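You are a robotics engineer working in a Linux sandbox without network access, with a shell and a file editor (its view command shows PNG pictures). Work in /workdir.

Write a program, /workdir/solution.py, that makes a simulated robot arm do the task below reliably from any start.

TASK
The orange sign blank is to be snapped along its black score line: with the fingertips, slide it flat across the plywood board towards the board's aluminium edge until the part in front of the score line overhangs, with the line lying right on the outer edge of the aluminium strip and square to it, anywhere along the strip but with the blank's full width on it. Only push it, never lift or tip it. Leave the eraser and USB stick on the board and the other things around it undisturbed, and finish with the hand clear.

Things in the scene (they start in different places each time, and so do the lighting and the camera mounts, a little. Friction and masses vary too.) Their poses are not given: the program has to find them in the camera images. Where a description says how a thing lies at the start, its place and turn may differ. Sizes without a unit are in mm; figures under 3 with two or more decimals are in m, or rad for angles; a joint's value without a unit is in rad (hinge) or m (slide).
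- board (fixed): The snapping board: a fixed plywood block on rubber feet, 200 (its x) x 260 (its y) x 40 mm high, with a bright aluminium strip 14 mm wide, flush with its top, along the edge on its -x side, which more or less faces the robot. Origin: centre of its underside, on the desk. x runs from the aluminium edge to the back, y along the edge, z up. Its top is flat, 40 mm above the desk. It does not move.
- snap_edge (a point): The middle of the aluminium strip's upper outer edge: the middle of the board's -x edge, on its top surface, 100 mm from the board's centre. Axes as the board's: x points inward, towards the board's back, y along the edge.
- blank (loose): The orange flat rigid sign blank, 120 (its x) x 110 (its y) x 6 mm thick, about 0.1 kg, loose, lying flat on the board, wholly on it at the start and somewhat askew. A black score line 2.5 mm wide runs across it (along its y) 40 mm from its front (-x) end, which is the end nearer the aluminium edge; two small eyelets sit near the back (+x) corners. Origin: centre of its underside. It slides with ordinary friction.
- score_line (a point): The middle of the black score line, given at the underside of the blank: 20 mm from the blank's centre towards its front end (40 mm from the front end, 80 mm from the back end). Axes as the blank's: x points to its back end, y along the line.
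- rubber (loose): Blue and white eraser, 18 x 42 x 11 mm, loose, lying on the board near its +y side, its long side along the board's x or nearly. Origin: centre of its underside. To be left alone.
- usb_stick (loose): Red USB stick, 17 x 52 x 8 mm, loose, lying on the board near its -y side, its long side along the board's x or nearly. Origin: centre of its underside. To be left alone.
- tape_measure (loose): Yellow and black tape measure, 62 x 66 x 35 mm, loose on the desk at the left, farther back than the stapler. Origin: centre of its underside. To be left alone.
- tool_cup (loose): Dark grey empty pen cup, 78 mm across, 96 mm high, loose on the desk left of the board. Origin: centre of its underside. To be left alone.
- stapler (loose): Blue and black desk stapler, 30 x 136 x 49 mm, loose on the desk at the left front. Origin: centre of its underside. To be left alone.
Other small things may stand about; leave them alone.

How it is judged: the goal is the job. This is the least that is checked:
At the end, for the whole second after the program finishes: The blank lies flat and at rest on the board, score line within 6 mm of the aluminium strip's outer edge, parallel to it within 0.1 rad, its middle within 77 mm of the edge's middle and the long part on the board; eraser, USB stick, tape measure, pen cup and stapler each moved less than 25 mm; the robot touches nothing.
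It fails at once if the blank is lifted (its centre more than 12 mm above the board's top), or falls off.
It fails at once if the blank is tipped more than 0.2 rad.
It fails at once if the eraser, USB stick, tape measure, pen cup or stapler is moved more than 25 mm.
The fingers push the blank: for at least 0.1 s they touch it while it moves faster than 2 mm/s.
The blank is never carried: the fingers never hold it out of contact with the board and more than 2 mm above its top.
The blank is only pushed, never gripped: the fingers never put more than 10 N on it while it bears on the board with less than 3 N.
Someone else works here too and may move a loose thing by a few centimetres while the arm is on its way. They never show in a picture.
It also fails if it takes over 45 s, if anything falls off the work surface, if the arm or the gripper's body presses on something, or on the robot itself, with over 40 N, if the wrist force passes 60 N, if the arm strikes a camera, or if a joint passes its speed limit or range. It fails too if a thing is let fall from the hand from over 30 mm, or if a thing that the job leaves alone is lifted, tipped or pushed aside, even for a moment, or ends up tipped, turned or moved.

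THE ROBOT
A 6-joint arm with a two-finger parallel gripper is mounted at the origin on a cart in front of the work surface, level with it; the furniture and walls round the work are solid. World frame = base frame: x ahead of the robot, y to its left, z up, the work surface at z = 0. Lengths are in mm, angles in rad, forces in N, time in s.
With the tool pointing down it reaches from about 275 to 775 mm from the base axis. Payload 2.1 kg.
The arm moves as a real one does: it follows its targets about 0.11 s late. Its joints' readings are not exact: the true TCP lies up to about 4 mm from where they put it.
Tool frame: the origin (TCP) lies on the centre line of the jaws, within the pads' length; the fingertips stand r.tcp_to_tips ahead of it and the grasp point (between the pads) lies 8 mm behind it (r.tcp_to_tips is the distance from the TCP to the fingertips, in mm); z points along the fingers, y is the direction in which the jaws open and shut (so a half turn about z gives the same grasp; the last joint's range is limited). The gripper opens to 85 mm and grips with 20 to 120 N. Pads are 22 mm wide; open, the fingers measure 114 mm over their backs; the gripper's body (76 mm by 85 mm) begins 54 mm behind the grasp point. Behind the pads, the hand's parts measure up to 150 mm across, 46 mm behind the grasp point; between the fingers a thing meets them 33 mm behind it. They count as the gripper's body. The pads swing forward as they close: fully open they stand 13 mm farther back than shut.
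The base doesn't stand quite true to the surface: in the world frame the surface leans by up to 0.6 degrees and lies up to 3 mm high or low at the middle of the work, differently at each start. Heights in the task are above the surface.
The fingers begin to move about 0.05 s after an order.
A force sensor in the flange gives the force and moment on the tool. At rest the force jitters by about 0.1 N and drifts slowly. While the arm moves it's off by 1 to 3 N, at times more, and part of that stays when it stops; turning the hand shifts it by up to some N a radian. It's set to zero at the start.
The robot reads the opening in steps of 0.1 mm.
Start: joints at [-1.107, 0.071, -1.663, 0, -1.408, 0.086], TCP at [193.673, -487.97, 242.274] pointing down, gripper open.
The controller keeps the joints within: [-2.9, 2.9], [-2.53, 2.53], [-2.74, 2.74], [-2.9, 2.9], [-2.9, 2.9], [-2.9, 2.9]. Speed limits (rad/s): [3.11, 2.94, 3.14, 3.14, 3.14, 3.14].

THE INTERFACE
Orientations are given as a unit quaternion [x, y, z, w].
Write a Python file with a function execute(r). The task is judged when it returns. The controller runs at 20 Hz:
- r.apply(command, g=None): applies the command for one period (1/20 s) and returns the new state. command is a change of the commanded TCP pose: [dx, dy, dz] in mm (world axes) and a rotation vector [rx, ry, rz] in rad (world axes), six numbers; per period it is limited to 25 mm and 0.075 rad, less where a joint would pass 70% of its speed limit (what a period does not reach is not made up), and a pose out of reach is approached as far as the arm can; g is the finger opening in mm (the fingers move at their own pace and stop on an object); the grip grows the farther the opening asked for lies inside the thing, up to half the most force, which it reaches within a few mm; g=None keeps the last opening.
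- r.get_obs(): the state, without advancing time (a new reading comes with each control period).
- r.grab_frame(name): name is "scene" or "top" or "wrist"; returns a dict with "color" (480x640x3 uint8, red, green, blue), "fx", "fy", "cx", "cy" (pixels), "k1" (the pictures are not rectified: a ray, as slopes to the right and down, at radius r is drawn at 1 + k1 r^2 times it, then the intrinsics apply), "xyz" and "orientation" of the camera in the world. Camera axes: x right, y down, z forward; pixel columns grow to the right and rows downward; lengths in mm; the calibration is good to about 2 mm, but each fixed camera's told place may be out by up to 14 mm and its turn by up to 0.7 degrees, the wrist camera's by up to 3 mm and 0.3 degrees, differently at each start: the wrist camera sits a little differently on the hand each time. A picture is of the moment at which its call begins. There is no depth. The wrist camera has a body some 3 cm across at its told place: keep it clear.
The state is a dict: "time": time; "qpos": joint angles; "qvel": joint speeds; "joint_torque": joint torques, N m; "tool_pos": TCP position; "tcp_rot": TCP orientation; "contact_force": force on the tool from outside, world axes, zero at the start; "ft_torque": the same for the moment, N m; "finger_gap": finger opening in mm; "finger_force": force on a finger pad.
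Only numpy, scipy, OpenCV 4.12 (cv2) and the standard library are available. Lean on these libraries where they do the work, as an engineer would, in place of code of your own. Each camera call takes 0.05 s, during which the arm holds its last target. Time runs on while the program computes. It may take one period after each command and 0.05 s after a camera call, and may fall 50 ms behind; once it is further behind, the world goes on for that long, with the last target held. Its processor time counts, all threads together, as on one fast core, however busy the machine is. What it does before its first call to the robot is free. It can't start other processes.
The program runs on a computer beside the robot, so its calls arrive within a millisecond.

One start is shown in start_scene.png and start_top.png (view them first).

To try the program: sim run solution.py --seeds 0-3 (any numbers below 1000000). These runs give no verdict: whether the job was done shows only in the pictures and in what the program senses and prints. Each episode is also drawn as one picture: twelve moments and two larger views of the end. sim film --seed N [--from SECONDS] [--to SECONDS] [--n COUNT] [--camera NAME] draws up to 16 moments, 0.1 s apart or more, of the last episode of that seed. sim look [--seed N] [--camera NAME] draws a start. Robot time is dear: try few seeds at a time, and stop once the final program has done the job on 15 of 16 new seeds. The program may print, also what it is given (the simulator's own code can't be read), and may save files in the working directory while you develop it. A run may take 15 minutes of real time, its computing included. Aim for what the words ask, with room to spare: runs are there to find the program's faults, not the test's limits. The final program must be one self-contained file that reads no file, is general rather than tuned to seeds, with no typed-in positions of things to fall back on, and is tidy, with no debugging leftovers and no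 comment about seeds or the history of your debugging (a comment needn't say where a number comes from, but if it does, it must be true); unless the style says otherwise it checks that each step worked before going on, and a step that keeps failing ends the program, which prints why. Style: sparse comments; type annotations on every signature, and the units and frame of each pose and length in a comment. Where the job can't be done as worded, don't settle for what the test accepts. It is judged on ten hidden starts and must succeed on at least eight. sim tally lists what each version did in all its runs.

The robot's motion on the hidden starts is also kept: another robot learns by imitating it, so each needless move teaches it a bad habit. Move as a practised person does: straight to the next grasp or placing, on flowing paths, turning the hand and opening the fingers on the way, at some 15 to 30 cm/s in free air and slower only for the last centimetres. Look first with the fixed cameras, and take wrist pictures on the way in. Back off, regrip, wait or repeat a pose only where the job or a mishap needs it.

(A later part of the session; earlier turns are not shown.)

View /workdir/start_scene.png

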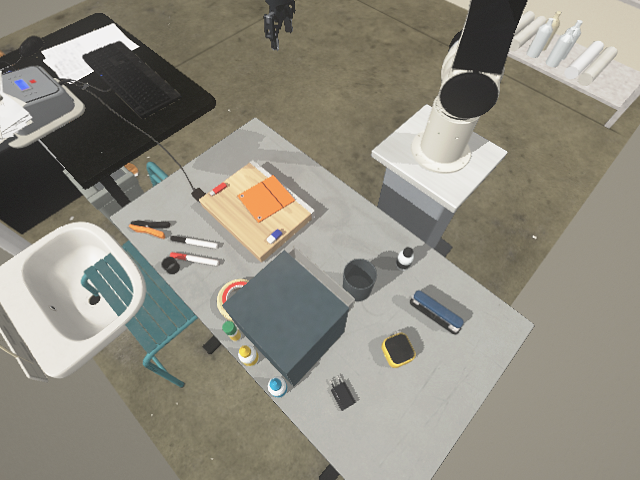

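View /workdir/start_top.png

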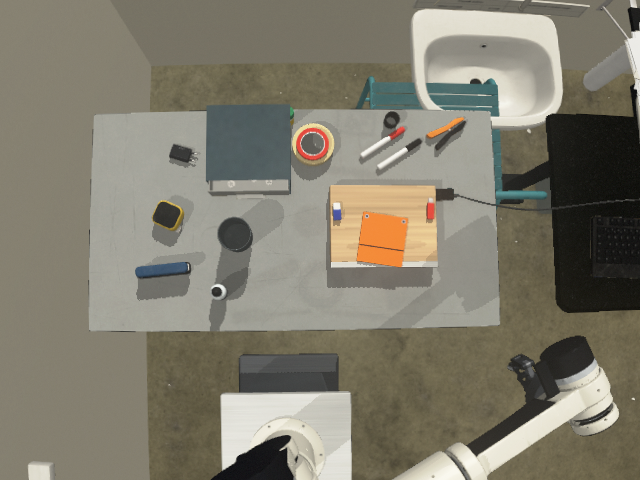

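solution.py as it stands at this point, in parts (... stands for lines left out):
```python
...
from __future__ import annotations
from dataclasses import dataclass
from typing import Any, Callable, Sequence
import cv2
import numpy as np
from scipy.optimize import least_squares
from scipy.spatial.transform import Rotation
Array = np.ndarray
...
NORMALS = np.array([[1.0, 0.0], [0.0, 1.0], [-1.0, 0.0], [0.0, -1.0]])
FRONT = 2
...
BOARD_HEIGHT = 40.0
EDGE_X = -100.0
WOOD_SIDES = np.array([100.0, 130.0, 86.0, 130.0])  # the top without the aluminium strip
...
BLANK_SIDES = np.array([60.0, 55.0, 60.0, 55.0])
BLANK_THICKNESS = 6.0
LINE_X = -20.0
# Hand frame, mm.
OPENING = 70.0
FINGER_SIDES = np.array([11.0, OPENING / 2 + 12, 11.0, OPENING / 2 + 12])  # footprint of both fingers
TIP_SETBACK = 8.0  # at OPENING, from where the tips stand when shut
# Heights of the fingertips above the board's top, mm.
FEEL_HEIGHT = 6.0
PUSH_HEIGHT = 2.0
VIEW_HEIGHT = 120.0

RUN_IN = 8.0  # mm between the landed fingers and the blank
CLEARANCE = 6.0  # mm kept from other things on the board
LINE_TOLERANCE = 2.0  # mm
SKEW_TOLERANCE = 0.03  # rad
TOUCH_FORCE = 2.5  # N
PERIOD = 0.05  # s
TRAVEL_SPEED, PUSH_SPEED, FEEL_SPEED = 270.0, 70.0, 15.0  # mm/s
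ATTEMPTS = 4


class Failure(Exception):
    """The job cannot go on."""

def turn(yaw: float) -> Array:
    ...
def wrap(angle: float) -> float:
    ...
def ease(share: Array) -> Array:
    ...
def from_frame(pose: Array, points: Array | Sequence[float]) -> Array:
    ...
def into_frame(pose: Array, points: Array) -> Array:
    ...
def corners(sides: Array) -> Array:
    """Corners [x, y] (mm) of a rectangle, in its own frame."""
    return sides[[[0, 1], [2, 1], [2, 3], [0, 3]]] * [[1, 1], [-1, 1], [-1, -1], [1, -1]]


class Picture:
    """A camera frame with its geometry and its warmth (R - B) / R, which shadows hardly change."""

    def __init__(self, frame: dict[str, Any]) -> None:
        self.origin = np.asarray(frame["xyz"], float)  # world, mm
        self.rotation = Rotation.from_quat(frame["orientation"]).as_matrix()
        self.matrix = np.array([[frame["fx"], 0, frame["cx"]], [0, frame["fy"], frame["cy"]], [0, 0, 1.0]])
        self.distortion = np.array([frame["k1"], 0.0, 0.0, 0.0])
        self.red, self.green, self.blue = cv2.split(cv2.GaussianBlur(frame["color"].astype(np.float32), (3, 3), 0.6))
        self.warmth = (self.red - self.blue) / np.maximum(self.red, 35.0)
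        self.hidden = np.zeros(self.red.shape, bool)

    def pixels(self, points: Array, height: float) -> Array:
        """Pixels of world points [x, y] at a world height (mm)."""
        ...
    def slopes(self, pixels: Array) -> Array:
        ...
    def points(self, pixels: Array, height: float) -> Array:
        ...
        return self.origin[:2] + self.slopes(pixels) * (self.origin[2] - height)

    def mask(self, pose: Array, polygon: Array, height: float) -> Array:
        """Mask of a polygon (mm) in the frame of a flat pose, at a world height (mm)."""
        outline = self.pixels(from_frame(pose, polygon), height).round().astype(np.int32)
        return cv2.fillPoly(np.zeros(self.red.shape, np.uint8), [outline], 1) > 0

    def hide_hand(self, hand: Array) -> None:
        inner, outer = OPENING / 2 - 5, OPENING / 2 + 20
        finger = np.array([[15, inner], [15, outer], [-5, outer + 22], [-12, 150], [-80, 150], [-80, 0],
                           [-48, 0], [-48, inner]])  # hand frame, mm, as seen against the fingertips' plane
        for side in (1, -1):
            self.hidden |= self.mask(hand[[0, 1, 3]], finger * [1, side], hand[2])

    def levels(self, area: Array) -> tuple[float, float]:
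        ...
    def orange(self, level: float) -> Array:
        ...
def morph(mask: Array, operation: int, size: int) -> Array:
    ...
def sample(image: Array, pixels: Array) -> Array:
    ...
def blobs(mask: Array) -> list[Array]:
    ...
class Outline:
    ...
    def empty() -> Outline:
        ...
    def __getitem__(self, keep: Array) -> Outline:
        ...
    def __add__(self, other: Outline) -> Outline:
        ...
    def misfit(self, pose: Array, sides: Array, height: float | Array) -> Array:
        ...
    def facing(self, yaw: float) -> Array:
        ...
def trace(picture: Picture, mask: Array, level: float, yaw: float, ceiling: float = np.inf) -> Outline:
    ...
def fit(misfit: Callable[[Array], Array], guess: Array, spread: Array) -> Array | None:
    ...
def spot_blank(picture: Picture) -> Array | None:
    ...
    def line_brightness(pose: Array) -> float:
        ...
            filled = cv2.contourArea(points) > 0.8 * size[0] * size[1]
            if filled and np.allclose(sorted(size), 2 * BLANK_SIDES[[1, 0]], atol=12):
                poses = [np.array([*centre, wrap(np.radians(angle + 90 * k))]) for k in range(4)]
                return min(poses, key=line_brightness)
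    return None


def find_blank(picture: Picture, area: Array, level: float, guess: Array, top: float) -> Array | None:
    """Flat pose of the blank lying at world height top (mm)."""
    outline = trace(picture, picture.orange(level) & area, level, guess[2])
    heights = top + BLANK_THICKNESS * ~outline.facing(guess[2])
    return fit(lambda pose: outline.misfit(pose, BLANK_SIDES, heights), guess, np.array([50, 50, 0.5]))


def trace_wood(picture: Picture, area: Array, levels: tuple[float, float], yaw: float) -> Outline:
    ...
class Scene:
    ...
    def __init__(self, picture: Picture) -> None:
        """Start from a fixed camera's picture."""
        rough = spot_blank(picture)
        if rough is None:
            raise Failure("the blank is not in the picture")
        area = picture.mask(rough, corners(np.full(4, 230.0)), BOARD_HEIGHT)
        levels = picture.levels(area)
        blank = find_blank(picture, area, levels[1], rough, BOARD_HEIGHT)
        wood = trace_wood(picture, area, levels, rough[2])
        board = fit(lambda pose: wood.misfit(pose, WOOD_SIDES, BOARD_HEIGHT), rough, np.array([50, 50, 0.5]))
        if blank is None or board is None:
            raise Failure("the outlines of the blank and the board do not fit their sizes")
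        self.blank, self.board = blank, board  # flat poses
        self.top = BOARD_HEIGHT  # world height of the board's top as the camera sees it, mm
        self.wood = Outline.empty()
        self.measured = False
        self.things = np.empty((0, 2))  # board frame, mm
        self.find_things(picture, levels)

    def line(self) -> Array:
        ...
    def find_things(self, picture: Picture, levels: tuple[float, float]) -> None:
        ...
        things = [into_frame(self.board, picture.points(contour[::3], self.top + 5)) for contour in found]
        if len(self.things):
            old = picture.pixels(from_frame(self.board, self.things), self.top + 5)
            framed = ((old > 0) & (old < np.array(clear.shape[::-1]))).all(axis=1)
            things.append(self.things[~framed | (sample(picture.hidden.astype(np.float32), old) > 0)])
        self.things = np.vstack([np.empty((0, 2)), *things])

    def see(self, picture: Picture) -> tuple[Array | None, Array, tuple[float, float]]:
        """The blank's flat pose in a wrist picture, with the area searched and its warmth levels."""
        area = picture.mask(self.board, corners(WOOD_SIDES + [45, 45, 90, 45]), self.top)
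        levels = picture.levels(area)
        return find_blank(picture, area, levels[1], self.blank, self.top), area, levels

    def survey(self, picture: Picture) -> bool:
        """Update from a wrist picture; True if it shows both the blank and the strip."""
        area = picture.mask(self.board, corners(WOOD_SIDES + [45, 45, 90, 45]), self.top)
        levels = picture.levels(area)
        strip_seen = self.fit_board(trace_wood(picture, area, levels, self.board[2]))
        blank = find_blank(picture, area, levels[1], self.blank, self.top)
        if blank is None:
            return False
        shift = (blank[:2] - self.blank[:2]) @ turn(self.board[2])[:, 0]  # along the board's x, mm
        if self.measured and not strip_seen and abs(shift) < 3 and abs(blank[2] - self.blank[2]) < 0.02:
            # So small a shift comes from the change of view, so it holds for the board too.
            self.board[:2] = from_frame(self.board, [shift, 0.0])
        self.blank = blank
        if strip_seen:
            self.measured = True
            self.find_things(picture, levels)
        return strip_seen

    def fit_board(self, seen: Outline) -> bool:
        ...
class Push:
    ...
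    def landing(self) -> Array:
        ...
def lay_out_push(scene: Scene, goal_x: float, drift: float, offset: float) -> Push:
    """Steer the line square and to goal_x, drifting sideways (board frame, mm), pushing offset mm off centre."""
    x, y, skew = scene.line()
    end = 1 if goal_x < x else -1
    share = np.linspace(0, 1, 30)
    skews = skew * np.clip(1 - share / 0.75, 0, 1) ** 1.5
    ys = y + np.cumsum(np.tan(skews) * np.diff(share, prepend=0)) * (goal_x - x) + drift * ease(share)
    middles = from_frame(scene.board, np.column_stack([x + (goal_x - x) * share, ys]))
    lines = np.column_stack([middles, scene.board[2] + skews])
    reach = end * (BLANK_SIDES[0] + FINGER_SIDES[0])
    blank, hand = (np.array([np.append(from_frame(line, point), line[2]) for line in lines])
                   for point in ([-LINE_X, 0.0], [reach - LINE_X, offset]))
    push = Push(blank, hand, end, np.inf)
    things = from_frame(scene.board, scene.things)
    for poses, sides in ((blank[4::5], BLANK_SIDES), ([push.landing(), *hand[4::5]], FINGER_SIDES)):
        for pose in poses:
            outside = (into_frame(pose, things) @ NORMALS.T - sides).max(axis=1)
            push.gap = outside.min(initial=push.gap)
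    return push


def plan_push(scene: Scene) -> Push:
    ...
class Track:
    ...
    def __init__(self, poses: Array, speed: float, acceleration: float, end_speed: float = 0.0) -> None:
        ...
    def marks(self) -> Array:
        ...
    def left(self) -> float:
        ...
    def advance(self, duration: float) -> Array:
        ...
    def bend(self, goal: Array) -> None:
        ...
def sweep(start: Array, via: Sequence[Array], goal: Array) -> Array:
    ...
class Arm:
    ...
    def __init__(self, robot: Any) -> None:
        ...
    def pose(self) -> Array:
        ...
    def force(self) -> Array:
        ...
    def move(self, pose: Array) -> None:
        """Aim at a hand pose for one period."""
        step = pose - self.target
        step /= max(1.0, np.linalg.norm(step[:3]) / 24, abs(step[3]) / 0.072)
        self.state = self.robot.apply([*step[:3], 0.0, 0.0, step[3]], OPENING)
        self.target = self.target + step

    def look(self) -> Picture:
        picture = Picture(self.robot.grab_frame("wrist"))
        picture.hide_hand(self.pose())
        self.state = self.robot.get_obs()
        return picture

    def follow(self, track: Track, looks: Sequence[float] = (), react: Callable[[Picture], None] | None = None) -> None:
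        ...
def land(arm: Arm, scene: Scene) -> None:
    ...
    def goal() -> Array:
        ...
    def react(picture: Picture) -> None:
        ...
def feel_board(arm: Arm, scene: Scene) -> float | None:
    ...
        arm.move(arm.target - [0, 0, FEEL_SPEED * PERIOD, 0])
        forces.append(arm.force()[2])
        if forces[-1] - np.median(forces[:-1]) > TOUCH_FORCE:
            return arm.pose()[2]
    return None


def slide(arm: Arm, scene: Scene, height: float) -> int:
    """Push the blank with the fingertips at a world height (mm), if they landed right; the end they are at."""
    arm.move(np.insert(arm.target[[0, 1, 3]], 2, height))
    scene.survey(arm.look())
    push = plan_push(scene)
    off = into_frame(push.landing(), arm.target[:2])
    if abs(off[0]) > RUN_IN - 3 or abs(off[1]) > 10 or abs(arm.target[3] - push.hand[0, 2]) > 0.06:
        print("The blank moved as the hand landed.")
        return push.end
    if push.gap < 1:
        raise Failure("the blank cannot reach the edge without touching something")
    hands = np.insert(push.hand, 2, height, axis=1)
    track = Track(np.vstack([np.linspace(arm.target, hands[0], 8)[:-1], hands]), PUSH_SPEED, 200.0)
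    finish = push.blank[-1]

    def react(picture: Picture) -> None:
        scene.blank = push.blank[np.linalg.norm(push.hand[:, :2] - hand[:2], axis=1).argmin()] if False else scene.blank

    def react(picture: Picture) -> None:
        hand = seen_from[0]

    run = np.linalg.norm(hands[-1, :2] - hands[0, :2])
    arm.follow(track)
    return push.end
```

```bash
cd /workdir; python3 - <<'E'
s=open('solution.py').read()
s=s[:s.index("def slide(arm")]+'''def slide(arm: Arm, scene: Scene, push: Push, height: float) -> None:
    """Make the push with the fingertips at a world height (mm)."""
    hands = np.insert(push.hand, 2, height, axis=1)
    grip = into_frame(push.hand[0], push.blank[0, :2])  # the blank's centre in the hand's frame, mm

    def finish() -> Array:
        return np.append(from_frame(push.hand[-1], [-scene.slack, 0.0]), hands[-1, 2:])

    def react(picture: Picture) -> None:
        expected = np.append(from_frame(picture.hand[[0, 1, 3]], grip), picture.hand[3])
        seen = find_blank(picture, *scene.search_area(picture), expected, scene.top)
        if seen is not None and abs(seen[2] - expected[2]) < 0.04:
            scene.slack = np.clip(into_frame(expected, seen[:2])[0], -5, 5)
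            track.bend(finish())

    track = Track(np.vstack([np.linspace(arm.target, hands[0], 8)[:-1], hands]), PUSH_SPEED, 200.0)
    track.bend(finish())
    run = np.linalg.norm(hands[-1, :2] - hands[0, :2])
    arm.follow(track, [16] if run > 30 else [], react)
    arm.settle()
    scene.blank = push.blank[-1]


def withdraw(arm: Arm, scene: Scene, end: int) -> None:
    """Rise away from one end of the blank to where the wrist camera sees it and the strip."""
    start = arm.target
    goal = np.append(from_frame(scene.board, [EDGE_X + 30, scene.line()[1]]), [scene.top + VIEW_HEIGHT, start[3]])
    away = np.append(from_frame(start[[0, 1, 3]], [end * 15.0, 0.0]), start[2] + 35)
    arm.follow(Track(sweep(start, [away, np.append(start[:2], goal[2] - 25)], goal), 0.8 * TRAVEL_SPEED, 600.0))


def attempt(arm: Arm, scene: Scene) -> None:
    """Land, push if the fingers stand right, and leave."""
    land(arm, scene)
    touch = feel_board(arm, scene)
    height = (scene.top + 1 if touch is None else touch) + PUSH_HEIGHT
    arm.move(np.insert(arm.target[[0, 1, 3]], 2, height))
    scene.survey(arm.look())
    push = plan_push(scene)
    along, across = np.abs(into_frame(push.landing(), arm.target[:2]))
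    if along < RUN_IN - 2 and across < 10 and abs(arm.target[3] - push.hand[0, 2]) < 0.06:
        slide(arm, scene, push, height)
    else:
        print("The blank was moved as the hand landed.")
    withdraw(arm, scene, push.end)


def place_blank(robot: Any) -> None:
    arm = Arm(robot)
    scene = Scene(Picture(robot.grab_frame("top")))
    for _ in range(ATTEMPTS):
        attempt(arm, scene)
        if not any(scene.survey(arm.look()) for _ in range(3)):
            raise Failure("the blank and the strip are not in the check picture")
        x, y, skew = scene.line()
        print(f"Score line: {x - EDGE_X:+.1f} mm from the edge, {y:+.0f} mm along it, {skew:+.3f} rad askew.")
        on_strip = abs(y) + BLANK_SIDES[1] < WOOD_SIDES[1]
        if abs(x - EDGE_X) < LINE_TOLERANCE and abs(skew) < SKEW_TOLERANCE and on_strip:
            return
    raise Failure(f"the line is not on the edge after {ATTEMPTS} attempts")


def execute(r: Any) -> None:
    try:
        place_blank(r)
    except Failure as failure:
        print(f"Stopped: {failure}.")
'''
a=s.index("    def see(self");b=s.index("        strip_seen = self.fit_board")
s=s[:a]+'''    def search_area(self, picture: Picture) -> tuple[Array, tuple[float, float]]:
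        """Mask of the board's surroundings in a wrist picture, and the warmth levels there."""
        area = picture.mask(self.board, corners(WOOD_SIDES + [45, 45, 90, 45]), self.top)
        return area, picture.levels(area)

    def survey(self, picture: Picture) -> bool:
        """Update from a wrist picture; True if it shows both the blank and the strip."""
        area, levels = self.search_area(picture)
'''+s[b:]
s=s.replace("def find_blank(picture: Picture, area: Array, level: float, guess","def find_blank(picture: Picture, area: Array, levels: tuple[float, float], guess")
s=s.replace("trace(picture, picture.orange(level) & area, level, guess[2])","trace(picture, picture.orange(levels[1]) & area, levels[1], guess[2])")
s=s.replace("find_blank(picture, area, levels[1],","find_blank(picture, area, levels,")
s=s.replace("        self.measured = False\n","        self.measured = False\n        self.slack = 0.0  # how much farther along x the camera sees a pushed blank than the fingers put it, mm\n")
s=s.replace('''    def __init__(self, frame: dict[str, Any]) -> None:
''','''    def __init__(self, frame: dict[str, Any], hand: Array | None = None) -> None:
        """hand is the hand pose at the time of a wrist picture."""
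        self.hand = hand
''').replace('''        self.hidden = np.zeros(self.red.shape, bool)
''','''        self.hidden = np.zeros(self.red.shape, bool)
        if hand is not None:
            self.hide_fingers(hand)
''').replace("def hide_hand","def hide_fingers")
s=s.replace('''Picture(self.robot.grab_frame("wrist"))
        picture.hide_hand(self.pose())
''','''Picture(self.robot.grab_frame("wrist"), self.pose())
''')
s=s.replace('''    def look(self)''','''    def settle(self) -> None:
        for _ in range(5):
            if np.linalg.norm((self.pose() - self.target)[:2]) < 0.5:
                return
            self.move(self.target)

    def look(self)''')
open('solution.py','w').write(s)
E
cat > dev/mk.py <<'E'
"""builds dev/run.py = solution.py + logging (+ optional fault injection)"""
import sys
s=open('/workdir/solution.py').read()
extra=open(sys.argv[1]).read() if len(sys.argv)>1 else ''
s+='''
import pickle,time as _t
class _Rec:
    def __init__(s,r): s.r=r;s.tcp_to_tips=r.tcp_to_tips;s.log=[];s.frames=[];s.notes=[]
    def get_obs(s): return s.r.get_obs()
    def apply(s,c,g=None):
        o=s.r.apply(c,g);s.log.append((o,np.array(c)));return o
    def grab_frame(s,n):
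        o=s.r.get_obs();f=s.r.grab_frame(n);s.frames.append((n,o,f));return f
_ex=execute;_sv=Scene.survey;_fb=feel_board;_sl=slide
def execute(r):
    global feel_board,slide
    np.set_printoptions(precision=3,suppress=True,linewidth=200)
    R=_Rec(r);S=[]
    def sv(self,p):
        t=_t.process_time();k=_sv(self,p);S[:]=[self]
        R.notes.append(f"{r.get_obs()['time']:.2f} {int(k)} board {self.board} top {self.top:.1f} blank {self.blank} line {self.line()} things {len(self.things)} cpu {_t.process_time()-t:.3f}");return k
    Scene.survey=sv
    def feel_board(a,s):
        z=_fb(a,s);print('t %.2f touch-top'%r.get_obs()['time'],None if z is None else round(z-s.top,2));return z
    def slide(a,s,p,h):
        print('line',s.line(),'gap %.1f'%p.gap,'end',p.end);_sl(a,s,p,h);print('slack %.2f'%s.slack)
    try: _ex(R)
    finally:
        key=int(abs(R.frames[0][2]['xyz'][0])*1000)%100000
        print('key',key)
        pickle.dump(dict(log=R.log,frames=R.frames,notes=R.notes,scene=[(s.board,s.blank,s.top) for s in S]),open(f'/workdir/dev/r{key}.pkl','wb'))
'''+extra
open('/workdir/dev/run.py','w').write(s)
E
python3 dev/mk.py; sim run dev/run.py --seeds 0-1
```

```text
seed 0: ran (7.0 s)
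  peaks (forces smoothed over 0.04 s; joint_speed as a share of its limit): {'wrist_N': 19.15, 'joint_speed': 0.2}
  printed:
    t 3.10 touch-top -0.7
    line [-38.594  14.779   0.077] gap 31.7 end 1
    slack -4.13
    Score line: -0.0 mm from the edge, +13 mm along it, -0.001 rad askew.
    key 29886
seed 1: ran (6.9 s)
  peaks (forces smoothed over 0.04 s; joint_speed as a share of its limit): {'wrist_N': 22.21, 'joint_speed': 0.26}
  printed:
    t 3.20 touch-top 0.82
    line [-49.136  -2.526  -0.03 ] gap 48.7 end 1
    slack -4.87
    Score line: -0.9 mm from the edge, -2 mm along it, +0.001 rad askew.
    key 30794
seed 0 drawn, picture: /workdir/pics/film_16_0.png
seed 1 drawn, picture: /workdir/pics/film_16_1.png
2 run
```

View /workdir/pics/film_16_0.png

```bash
cd /workdir; cat > dev/show.py <<'E'
import pickle,sys,cv2,numpy as np
np.set_printoptions(precision=2,suppress=True,linewidth=200)
d=pickle.load(open(f'/workdir/dev/r{sys.argv[1]}.pkl','rb'))
print('\n'.join(d['notes']))
if len(sys.argv)>2:
    p=None
    for o,c in d['log']:
        v=0 if p is None else np.linalg.norm(o['tool_pos']-p['tool_pos'])/(o['time']-p['time']);p=o
        if o['time']>=float(sys.argv[2]): print(f"{o['time']:.2f}",o['tool_pos'],f'{v:.0f}',c[[0,1,2,5]],o['contact_force'],o['finger_gap'])
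A=[f['color'] for n,o,f in d['frames']][:12];A+=[A[0]*0]*(-len(A)%3)
cv2.imwrite('/workdir/dev/T.png',np.vstack([np.hstack(A[i:i+3]) for i in range(0,len(A),3)])[...,::-1])
E
python3 dev/show.py 30794; python3 dev/show.py 29886 1.2
```

View /workdir/dev/T.png

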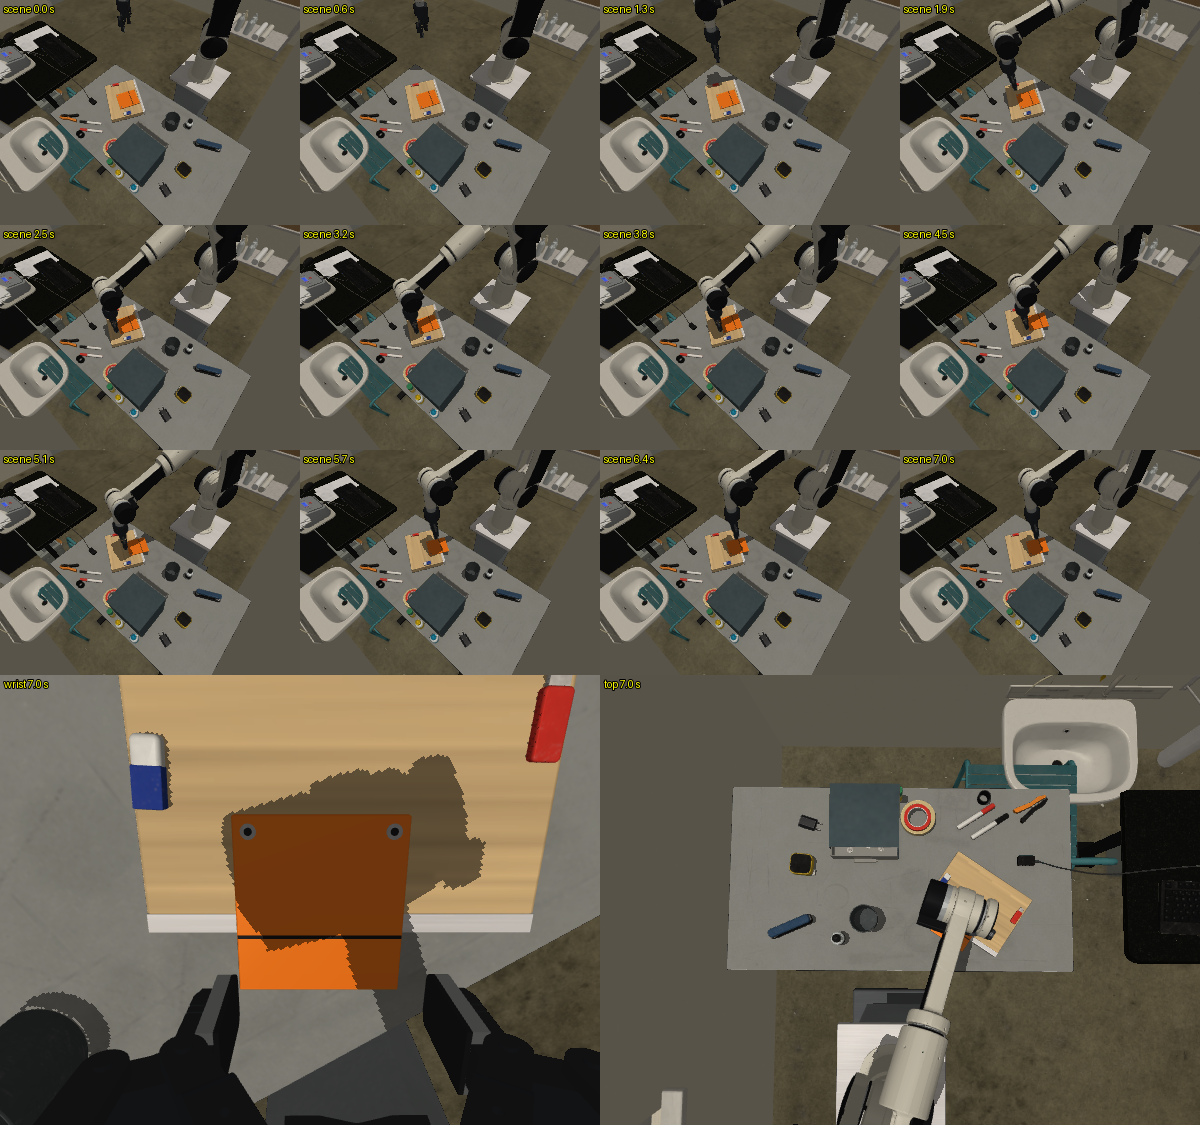

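```text
1.60 1 board [ 500.061 -163.51     0.152] top 38.1 blank [ 471.07  -170.815    0.118] line [-49.751  -2.178  -0.033] things 135 cpu 0.017
1.75 1 board [ 499.3   -163.748    0.152] top 37.5 blank [ 470.657 -171.143    0.119] line [-49.421  -2.322  -0.033] things 160 cpu 0.014
1.95 1 board [ 498.62  -163.879    0.152] top 37.4 blank [ 470.266 -171.264    0.121] line [-49.135  -2.385  -0.031] things 150 cpu 0.013
2.15 0 board [ 498.057 -163.965    0.152] top 37.4 blank [ 469.698 -171.315    0.123] line [-49.136  -2.399  -0.029] things 150 cpu 0.013
2.35 0 board [ 497.728 -164.015    0.152] top 37.4 blank [ 469.392 -171.519    0.121] line [-49.135  -2.521  -0.031] things 150 cpu 0.007
3.30 0 board [ 497.402 -164.065    0.152] top 37.4 blank [ 469.065 -171.56     0.122] line [-49.136  -2.526  -0.03 ] things 150 cpu 0.005
5.60 1 board [ 498.743 -163.993    0.152] top 37.3 blank [ 419.141 -178.428    0.152] line [-100.87    -2.246    0.001] things 183 cpu 0.014
1.40 1 board [ 501.212 -241.797   -0.594] top 40.9 blank [ 492.797 -220.734   -0.524] line [-38.715  11.336   0.07 ] things 85 cpu 0.015
1.55 1 board [ 498.884 -245.205   -0.594] top 41.3 blank [ 492.293 -221.092   -0.524] line [-38.906  14.91    0.069] things 133 cpu 0.015
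1.75 1 board [ 498.482 -244.932   -0.594] top 40.9 blank [ 491.876 -220.964   -0.521] line [-38.834  14.721   0.072] things 135 cpu 0.014
1.95 1 board [ 498.149 -244.789   -0.594] top 40.8 blank [ 491.758 -220.922   -0.519] line [-38.598  14.703   0.075] things 152 cpu 0.014
2.15 0 board [ 497.937 -244.646   -0.594] top 40.8 blank [ 491.626 -220.661   -0.518] line [-38.596  14.824   0.076] things 152 cpu 0.007
3.20 0 board [ 497.695 -244.482   -0.594] top 40.8 blank [ 491.371 -220.516   -0.517] line [-38.594  14.779   0.077] things 152 cpu 0.006
5.70 1 board [ 498.67  -245.272   -0.594] top 40.6 blank [ 439.646 -189.667   -0.595] line [-100.032   13.076   -0.001] things 179 cpu 0.014
1.20 [ 375.12 -378.58  225.06] 270 [11.32  6.77 -2.87  0.03] [-3.52  1.03 -0.58] 70.03999999999999
1.25 [ 386.45 -371.76  222.43] 270 [11.27  6.74 -3.14  0.03] [-5.55 -0.26  0.24] 70.03999999999999
1.30 [ 397.76 -364.97  219.54] 270 [11.21  6.71 -3.42  0.03] [-7.08 -0.66 -0.32] 70.03999999999999
1.35 [ 409.09 -358.2   216.39] 271 [16.67  9.98 -5.7   0.04] [-7.06  0.37 -1.81] 70.03999999999999
1.45 [ 432.04 -344.2   208.78] 279 [16.3  10.07 -6.54  0.03] [-5.83 -1.77 -0.3 ] 70.03999999999999
1.50 [ 441.29 -338.45  205.1 ] 230 [15.72 10.26 -7.59  0.02] [-7.37 -0.15  0.24] 70.03999999999999
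1.60 [ 463.9  -324.29  195.39] 284 [15.08 10.26 -8.79  0.  ] [-5.96  0.58  0.21] 70.03999999999999
1.65 [ 472.74 -318.19  190.34] 237 [ 9.66  6.72 -6.61 -0.  ] [-6.9  -0.25  1.34] 70.03999999999999
1.70 [ 483.15 -311.53  184.53] 273 [ 13.82   9.71 -11.16  -0.  ] [-7.32 -1.34  0.5 ] 70.03999999999999
1.80 [ 503.1  -297.06  169.5 ] 289 [ 12.83   9.02 -12.79   0.  ] [-7.02  0.08 -0.65] 70.03999999999999
1.85 [ 510.59 -291.7   162.36] 233 [ 7.91  5.49 -9.46  0.  ] [-6.4  -1.42 -0.05] 70.03999999999999
1.90 [ 519.54 -286.19  154.03] 268 [ 10.77   7.23 -15.54   0.  ] [-6.4  -1.58  1.05] 70.03999999999999
2.00 [ 535.2  -274.7   132.82] 288 [  9.17   5.79 -16.84   0.  ] [-6.36 -0.53 -0.24] 70.03999999999999
2.05 [ 540.8  -270.88  123.2 ] 235 [  4.52   2.83 -10.88   0.  ] [-5.35 -0.66  0.89] 70.03999999999999
2.10 [ 547.09 -267.56  112.46] 258 [  4.55   2.82 -14.92   0.  ] [-6.75 -0.8   1.68] 70.03999999999999
2.20 [ 554.51 -261.73   89.27] 250 [  2.46   1.69 -12.68   0.  ] [-7.96 -0.55 -1.07] 70.03999999999999
2.25 [ 556.62 -260.66   81.21] 168 [ 0.85  0.65 -6.99  0.  ] [-6.32 -0.69  0.71] 70.03999999999999
2.30 [ 558.89 -260.37   73.87] 154 [ 0.47  0.33 -5.79  0.  ] [-6.3   0.19  0.62] 70.03999999999999
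2.35 [ 559.82 -260.13   66.97] 139 [ 0.22  0.13 -4.54  0.  ] [-6.17 -0.92 -0.76] 70.03999999999999
2.40 [ 560.04 -260.     61.03] 119 [ 0.08  0.05 -3.28  0.  ] [-6.5  -0.78 -1.  ] 70.03999999999999
2.45 [ 560.04 -259.99   56.38] 93 [ 0.02  0.01 -2.    0.  ] [-6.7  -0.22 -0.67] 70.03999999999999
2.50 [ 560.05 -259.98   53.12] 65 [ 0.    0.   -0.43  0.  ] [-6.79 -1.04 -0.81] 70.03999999999999
2.55 [ 560.07 -260.     51.31] 36 [ 0.    0.   -0.75  0.  ] [-6.63 -0.93 -0.34] 70.03999999999999
2.60 [ 560.29 -260.08   50.57] 16 [ 0.    0.   -0.75  0.  ] [-6.57 -1.01  0.  ] 70.03999999999999
2.65 [ 560.6  -260.21   50.23] 9 [ 0.    0.   -0.75  0.  ] [-6.1  -0.88  0.11] 70.03999999999999
2.70 [ 560.79 -260.26   49.78] 10 [ 0.    0.   -0.75  0.  ] [-6.49 -0.61 -0.14] 70.03999999999999
2.75 [ 560.81 -260.28   49.06] 14 [ 0.    0.   -0.75  0.  ] [-6.55 -0.65 -0.2 ] 70.03999999999999
2.80 [ 560.74 -260.24   48.16] 18 [ 0.    0.   -0.75  0.  ] [-6.2  -0.9  -0.27] 70.03999999999999
2.85 [ 560.62 -260.2    47.15] 20 [ 0.    0.   -0.75  0.  ] [-6.59 -1.39  0.26] 70.03999999999999
2.90 [ 560.52 -260.16   46.17] 20 [ 0.    0.   -0.75  0.  ] [-6.19 -1.18  0.23] 70.03999999999999
2.95 [ 560.44 -260.12   45.22] 19 [ 0.    0.   -0.75  0.  ] [-6.17 -0.73  0.38] 70.03999999999999
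3.00 [ 560.38 -260.11   44.35] 18 [ 0.    0.   -0.75  0.  ] [-6.61 -1.41  0.19] 70.03999999999999
3.05 [ 560.36 -260.09   43.51] 17 [ 0.    0.   -0.75  0.  ] [-6.22 -1.03  0.22] 70.03999999999999
3.10 [ 560.33 -260.16   43.06] 9 [ 0.    0.   -0.75  0.  ] [-8.27  2.97 21.95] 70.03999999999999
3.15 [ 560.36 -260.14   43.08] 1 [0.  0.  4.3 0. ] [-10.44   2.23  20.38] 70.03999999999999
3.25 [ 560.27 -260.08   43.8 ] 7 [-0.24  0.14  0.    0.  ] [-6.19 -1.    0.11] 70.03999999999999
3.30 [ 560.12 -260.03   44.31] 11 [-0.67  0.39  0.    0.  ] [-6.37 -0.96 -0.11] 70.03999999999999
3.35 [ 559.92 -259.93   44.64] 8 [-1.1   0.64  0.    0.  ] [-6.32 -1.34  0.31] 70.03999999999999
3.40 [ 559.04 -259.47   44.7 ] 20 [-1.53  0.89  0.    0.  ] [-6.57 -1.29  0.27] 70.03999999999999
3.45 [ 557.59 -258.7    44.63] 33 [-1.97  1.15  0.    0.  ] [-6.71 -1.02  0.3 ] 70.03999999999999
3.50 [ 556.03 -257.78   44.65] 36 [-2.48  1.22  0.   -0.  ] [-5.99 -0.81 -0.38] 70.03999999999999
3.55 [ 554.04 -256.66   44.75] 46 [-3.12  0.99  0.   -0.01] [-5.75 -1.54 -1.  ] 70.03999999999999
3.60 [ 551.53 -255.48   44.9 ] 56 [-3.32  1.11  0.   -0.01] [-6.37 -1.04 -1.35] 70.03999999999999
3.65 [ 548.58 -254.32   45.1 ] 63 [-3.3   1.16  0.   -0.01] [-6.36 -1.13 -0.96] 70.03999999999999
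3.70 [ 545.42 -253.1    45.32] 68 [-3.28  1.22  0.   -0.01] [-5.94 -1.36 -0.25] 70.03999999999999
3.75 [ 542.21 -251.88   45.52] 69 [-3.26  1.28  0.   -0.01] [-5.9  -0.86 -0.89] 70.03999999999999
3.80 [ 539.02 -250.67   45.7 ] 68 [-3.24  1.33  0.   -0.01] [-5.47 -1.39  0.03] 70.03999999999999
3.85 [ 535.79 -249.45   45.76] 69 [-3.21  1.39  0.   -0.01] [-5.28 -1.17 -0.09] 70.03999999999999
3.90 [ 532.54 -248.22   45.75] 70 [-3.19  1.45  0.   -0.01] [-5.37 -1.36 -1.  ] 70.03999999999999
3.95 [ 529.31 -247.     45.73] 69 [-3.16  1.5   0.   -0.01] [-5.52 -0.65 -0.14] 70.03999999999999
4.00 [ 526.13 -245.66   45.72] 69 [-3.13  1.57  0.   -0.  ] [-6.08 -0.47  0.36] 70.03999999999999
4.05 [ 522.98 -244.19   45.7 ] 70 [-3.09  1.63  0.   -0.  ] [-5.08 -1.06  0.61] 70.03999999999999
4.10 [ 519.87 -242.6    45.69] 70 [-3.05  1.71  0.   -0.  ] [-4.94 -1.57  0.62] 70.03999999999999
4.15 [ 516.77 -240.91   45.65] 71 [-2.99  1.82  0.   -0.  ] [-5.05 -1.38  0.32] 70.03999999999999
4.20 [ 513.69 -239.12   45.59] 71 [-4.33  2.9   0.   -0.  ] [-4.53 -1.64  1.21] 70.03999999999999
4.30 [ 507.46 -235.04   45.59] 74 [-2.75  1.86  0.    0.  ] [-5.78 -0.71 -0.35] 70.03999999999999
4.35 [ 505.78 -233.77   45.82] 42 [-1.3   0.88  0.    0.  ] [-5.59 -1.34 -0.98] 70.03999999999999
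4.40 [ 504.2  -232.62   45.82] 39 [-0.88  0.59  0.    0.  ] [-6.14 -0.61 -0.18] 70.03999999999999
4.45 [ 502.88 -231.72   45.77] 32 [-0.45  0.3   0.    0.  ] [-5.09 -0.61 -0.01] 70.03999999999999
4.50 [ 502.03 -231.14   45.75] 21 [-0.05  0.03  0.    0.  ] [-5.12 -0.96  0.57] 70.03999999999999
4.55 [ 501.63 -230.87   45.73] 10 [0. 0. 0. 0.] [-5.05 -0.73  0.64] 70.03999999999999
4.60 [ 501.5  -230.82   45.65] 3 [0. 0. 0. 0.] [-5.06 -0.89  0.51] 70.03999999999999
4.65 [ 501.5  -230.82   45.64] 0 [ 0.26 -0.18  0.76  0.  ] [-5.15 -0.88  0.57] 70.03999999999999
4.70 [ 501.49 -230.82   45.64] 0 [ 0.7  -0.47  2.17  0.  ] [-5.22 -0.99  0.61] 70.03999999999999
4.75 [ 501.22 -230.72   46.  ] 9 [ 1.   -0.68  3.63  0.  ] [-5.85 -1.35 -0.55] 70.03999999999999
4.80 [ 501.36 -230.78   47.78] 36 [ 1.1  -0.74  5.16  0.  ] [-6.36 -0.66 -1.44] 70.03999999999999
4.85 [ 502.31 -231.31   51.39] 75 [ 0.93 -0.63  6.73  0.  ] [-5.82 -1.23 -1.44] 70.03999999999999
4.90 [ 503.53 -232.08   56.82] 112 [ 0.43 -0.29  8.3   0.  ] [-5.37 -1.1  -0.7 ] 70.03999999999999
4.95 [ 504.56 -232.79   63.91] 144 [-0.42  0.28  9.81  0.  ] [-5.22 -0.56 -1.02] 70.03999999999999
5.00 [ 504.98 -233.16   72.47] 172 [-1.55  1.05 10.61  0.  ] [-4.79 -1.5  -0.84] 70.03999999999999
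5.05 [ 504.52 -232.99   82.18] 194 [-2.62  1.77 10.32  0.  ] [-5.52 -1.28 -1.12] 70.03999999999999
5.10 [ 503.04 -232.31   92.57] 210 [-3.62  2.45  9.87  0.  ] [-7.19 -0.49 -2.2 ] 70.03999999999999
5.15 [ 501.   -230.98  103.46] 223 [-4.54  3.07  9.3   0.  ] [-7.7  -1.69 -1.55] 70.03999999999999
5.20 [ 497.77 -228.77  113.81] 221 [-5.38  3.63  8.63  0.  ] [-5.13 -2.28 -1.13] 70.03999999999999
5.25 [ 493.34 -225.74  123.35] 219 [-6.11  4.13  7.88  0.  ] [-5.5  -3.09  0.57] 70.03999999999999
5.30 [ 487.98 -222.09  132.07] 217 [-6.75  4.56  7.08  0.  ] [-4.53 -1.42 -0.7 ] 70.03999999999999
5.35 [ 481.86 -217.93  139.97] 217 [-6.73  4.55  5.82  0.  ] [-5.28 -0.79  1.1 ] 70.03999999999999
5.40 [ 475.36 -213.47  147.04] 212 [-6.02  4.06  4.39  0.  ] [-6.66  0.17 -1.45] 70.03999999999999
5.45 [ 468.99 -209.08  153.08] 196 [-5.12  3.46  3.24  0.  ] [-6.44 -0.55  0.62] 70.03999999999999
5.50 [ 463.21 -205.05  157.95] 171 [-4.1   2.77  2.3   0.  ] [-6.95 -1.16  0.18] 70.03999999999999
5.55 [ 458.27 -201.61  161.6 ] 141 [-3.    2.02  1.54  0.  ] [-6.12  0.13  1.42] 70.03999999999999
5.60 [ 454.29 -198.86  164.13] 109 [-1.84  1.24  0.89  0.  ] [-6.44 -0.2   0.58] 70.03999999999999
5.65 [ 451.33 -196.82  165.59] 78 [-0.61  0.41  0.28  0.  ] [-6.66 -0.36  0.61] 70.03999999999999
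```

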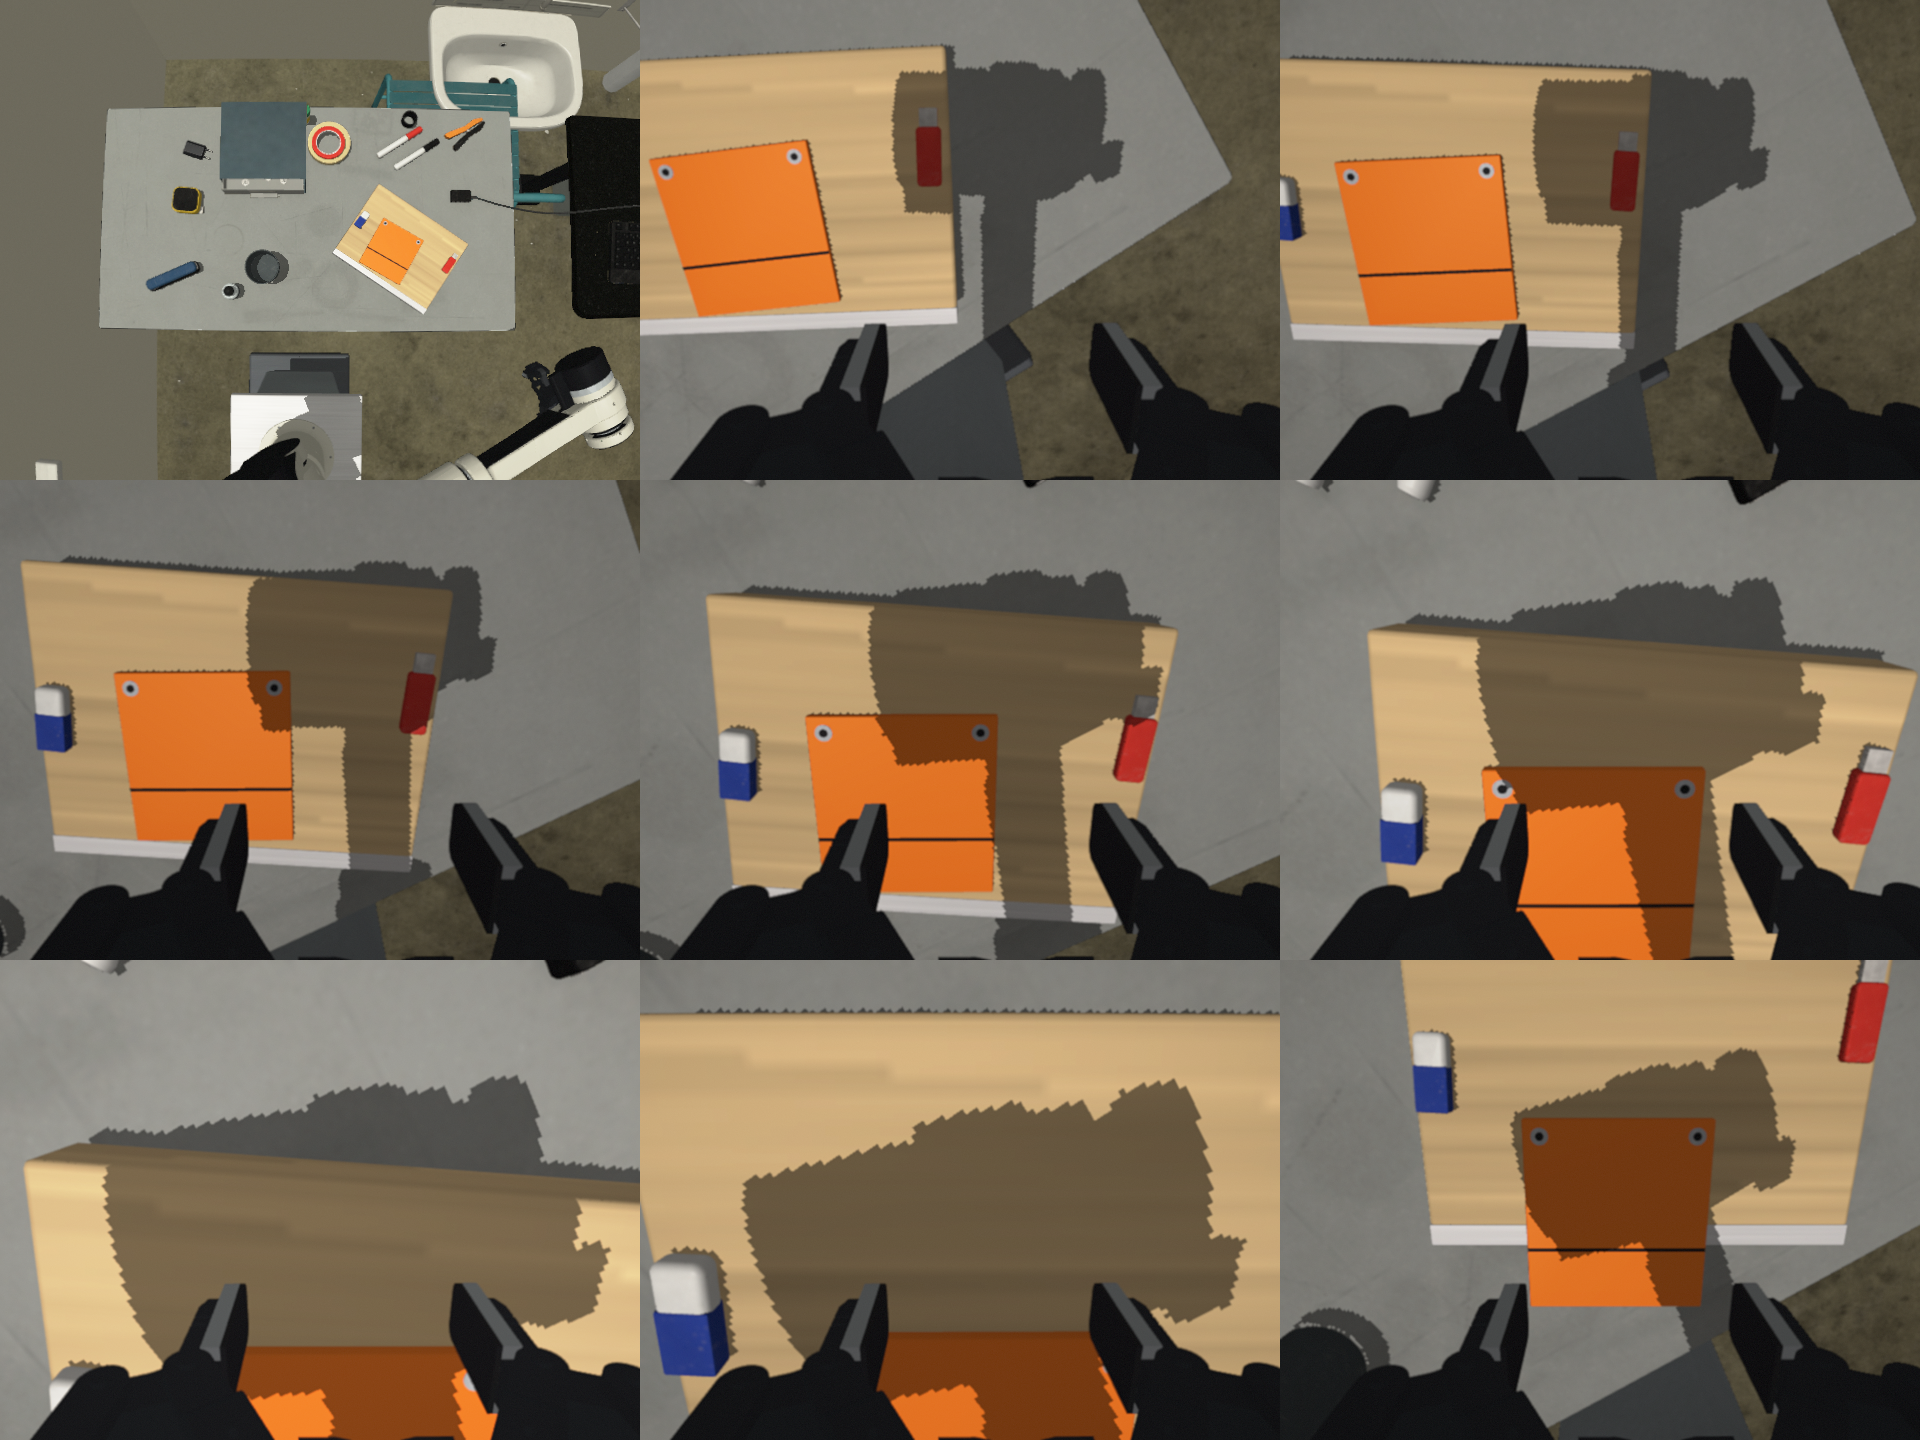

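```bash
cd /workdir; python3 - <<'E'
s=open('solution.py').read()
s=s.replace("270.0, 70.0, 15.0","270.0, 70.0, 10.0").replace("FEEL_HEIGHT = 6.0","FEEL_HEIGHT = 5.0")
s=s.replace("reach = end * (BLANK_SIDES[0] + FINGER_SIDES[0])","reach = end * (BLANK_SIDES[0] + FINGER_SIDES[0]) - scene.slack")
a=s.index("    def finish() -> Array");b=s.index("    run = np.linalg.norm(hands")
s=s[:a]+'''    def react(picture: Picture) -> None:
        expected = np.append(from_frame(picture.hand[[0, 1, 3]], grip), picture.hand[3])
        seen = find_blank(picture, *scene.search_area(picture), expected, scene.top)
        if seen is None or abs(seen[2] - expected[2]) > 0.04:
            return
        error = into_frame(expected, seen[:2])[0]
        if abs(scene.slack + error) < 10:
            scene.slack += error
            track.bend(np.append(from_frame(push.hand[-1], [-error, 0.0]), hands[-1, 2:]))

    track = Track(np.vstack([np.linspace(arm.target, hands[0], 8)[:-1], hands]), PUSH_SPEED, 200.0)
'''+s[b:]
s=s.replace("arm.follow(track, [16] if run > 30 else [], react)","arm.follow(track, [24] if run > 38 else [], react)")
open('solution.py','w').write(s)
E
cat > dev/truth.py <<'E'
"""independent check: dark line centre vs the strip's outer brightness edge in the last wrist picture"""
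import pickle,sys;sys.path.insert(0,'/workdir')
from solution import *
tiles=[]
for k in sys.argv[1:]:
    d=pickle.load(open(f'/workdir/dev/r{k}.pkl','rb'));bo,bl,top=d['scene'][0];p=Picture(d['frames'][-1][2]);g=d['frames'][-1][2]['color'].astype(np.float32)
    y0=into_frame(bo,bl[:2])[1];xs=np.arange(-112,-80,.1)
    def prof(y,h,ch): return np.mean([sample(g[...,ch].copy(),p.pixels(from_frame(bo,np.c_[xs,xs*0+y+j]),h)) for j in np.linspace(-3,3,5)],0)
    L=[];Eo=[];Ei=[]
    for y in(-45,45):
        v=prof(y0+y,top+6,0);w=np.clip(np.median(v)*.6-v,0,None);L.append((xs*w).sum()/max(w.sum(),1e-9))
    for y in(-68,68):
        v=cv2.GaussianBlur(prof(y0+y,top,2)[None],(0,0),4)[0];gr=np.gradient(v)
        m=(xs>-104)&(xs<-96);Eo.append(xs[m][gr[m].argmax()]);m=xs>-91;Ei.append(xs[m][gr[m].argmin()])
    print(k,'line-edge %.2f'%(np.mean(L)-np.mean(Eo)),'skew %.3f'%((L[0]-L[1])/90-(Eo[0]-Eo[1])/136),'strip w',np.round(np.subtract(Ei,Eo),1),'minFz/maxFz after touch',end=' ')
    z=np.array([o['contact_force'][2] for o,c in d['log']]);i=z.argmax();print(round(z[i],1),round(z[i+4:i+30].max(),1))
    tiles.append(d['frames'][-1][2]['color'][::2,::2])
tiles+=[tiles[0]*0]*(-len(tiles)%4)
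cv2.imwrite('/workdir/dev/S.png',np.vstack([np.hstack(tiles[i:i+4]) for i in range(0,len(tiles),4)])[...,::-1])
E
cat > dev/go.sh <<'E'
cd /workdir; python3 dev/mk.py $2; sim run dev/run.py --seeds $1 | tee dev/out.txt | grep -v -e drawn -e printed | sed 's/peaks (.*): //'; python3 dev/truth.py $(grep key dev/out.txt | awk '{print $2}')
E
python3 dev/truth.py 29886 30794; bash dev/go.sh 2-9
```

```text
29886 line-edge 2.97 skew -0.085 strip w [13.3 13.4] minFz/maxFz after touch 22.0 1.2
30794 line-edge -1.53 skew -0.002 strip w [13.3 13.8] minFz/maxFz after touch 24.9 1.1
seed 2: ran (6.9 s)
  {'wrist_N': 14.49, 'joint_speed': 0.2}
    t 3.10 touch-top 1.6
    line [-43.212  13.417  -0.145] gap 33.1 end 1
    slack -5.70
    Score line: +0.5 mm from the edge, +15 mm along it, -0.005 rad askew.
    key 10356
seed 3: ran (6.65 s)
  {'wrist_N': 14.82, 'joint_speed': 0.21}
    t 3.00 touch-top 0.8
    line [-54.641  -0.527  -0.106] gap 44.9 end 1
    slack -3.07
    Score line: -0.0 mm from the edge, +1 mm along it, -0.004 rad askew.
    key 13339
seed 4: ran (6.85 s)
  {'wrist_N': 15.79, 'joint_speed': 0.2}
    t 3.00 touch-top 4.08
    line [-42.623  -1.933  -0.109] gap 44.7 end 1
    slack -2.94
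    Score line: -0.4 mm from the edge, +0 mm along it, -0.003 rad askew.
    key 31316
seed 5: ran (6.75 s)
  {'wrist_N': 17.81, 'joint_speed': 0.2}
    t 3.05 touch-top 2.92
    line [-55.22   -0.6    -0.147] gap 41.4 end 1
    slack -1.53
    Score line: -0.5 mm from the edge, +1 mm along it, -0.003 rad askew.
    key 550
seed 6: ran (7.3 s)
  {'wrist_N': 10.72, 'joint_speed': 0.2}
    t 3.35 touch-top -1.14
    line [-34.176   6.647  -0.058] gap 39.3 end 1
    slack -3.23
    Score line: -0.8 mm from the edge, +7 mm along it, -0.000 rad askew.
    key 14472
seed 7: ran (6.85 s)
  {'wrist_N': 14.61, 'joint_speed': 0.21}
    t 3.00 touch-top 1.1
    line [-49.888  12.78    0.103] gap 29.1 end 1
    slack -3.41
    Score line: -0.6 mm from the edge, +10 mm along it, +0.001 rad askew.
    key 12466
seed 8: ran (6.85 s)
  {'wrist_N': 12.54, 'joint_speed': 0.26}
    t 2.95 touch-top 2.15
    line [-36.93   -2.708  -0.046] gap 49.7 end 1
    slack -5.07
    Score line: -0.9 mm from the edge, -3 mm along it, -0.005 rad askew.
    key 3810
seed 9: ran (7.15 s)
  {'wrist_N': 9.76, 'joint_speed': 0.28}
    t 3.25 touch-top 1.1
    line [-40.065  14.384   0.13 ] gap 34.6 end 1
    slack -3.87
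    Score line: -0.5 mm from the edge, +11 mm along it, -0.001 rad askew.
    key 12290
8 run
10356 line-edge -0.56 skew -0.003 strip w [13. 13.] minFz/maxFz after touch 17.4 1.6
13339 line-edge -0.75 skew -0.002 strip w [13.4 13.6] minFz/maxFz after touch 17.8 0.5
31316 line-edge -1.14 skew -0.002 strip w [13.4 13.5] minFz/maxFz after touch 17.4 0.7
550 line-edge -0.87 skew -0.008 strip w [13.3 13.5] minFz/maxFz after touch 20.4 1.1
14472 line-edge -1.37 skew -0.001 strip w [13.5 13.4] minFz/maxFz after touch 12.7 0.9
12466 line-edge -1.77 skew 0.005 strip w [12.9 12.7] minFz/maxFz after touch 17.1 0.8
3810 line-edge -1.46 skew -0.003 strip w [13.7 13.5] minFz/maxFz after touch 16.2 0.6
12290 line-edge -1.45 skew 0.000 strip w [13.4 13.3] minFz/maxFz after touch 11.6 0.7
```

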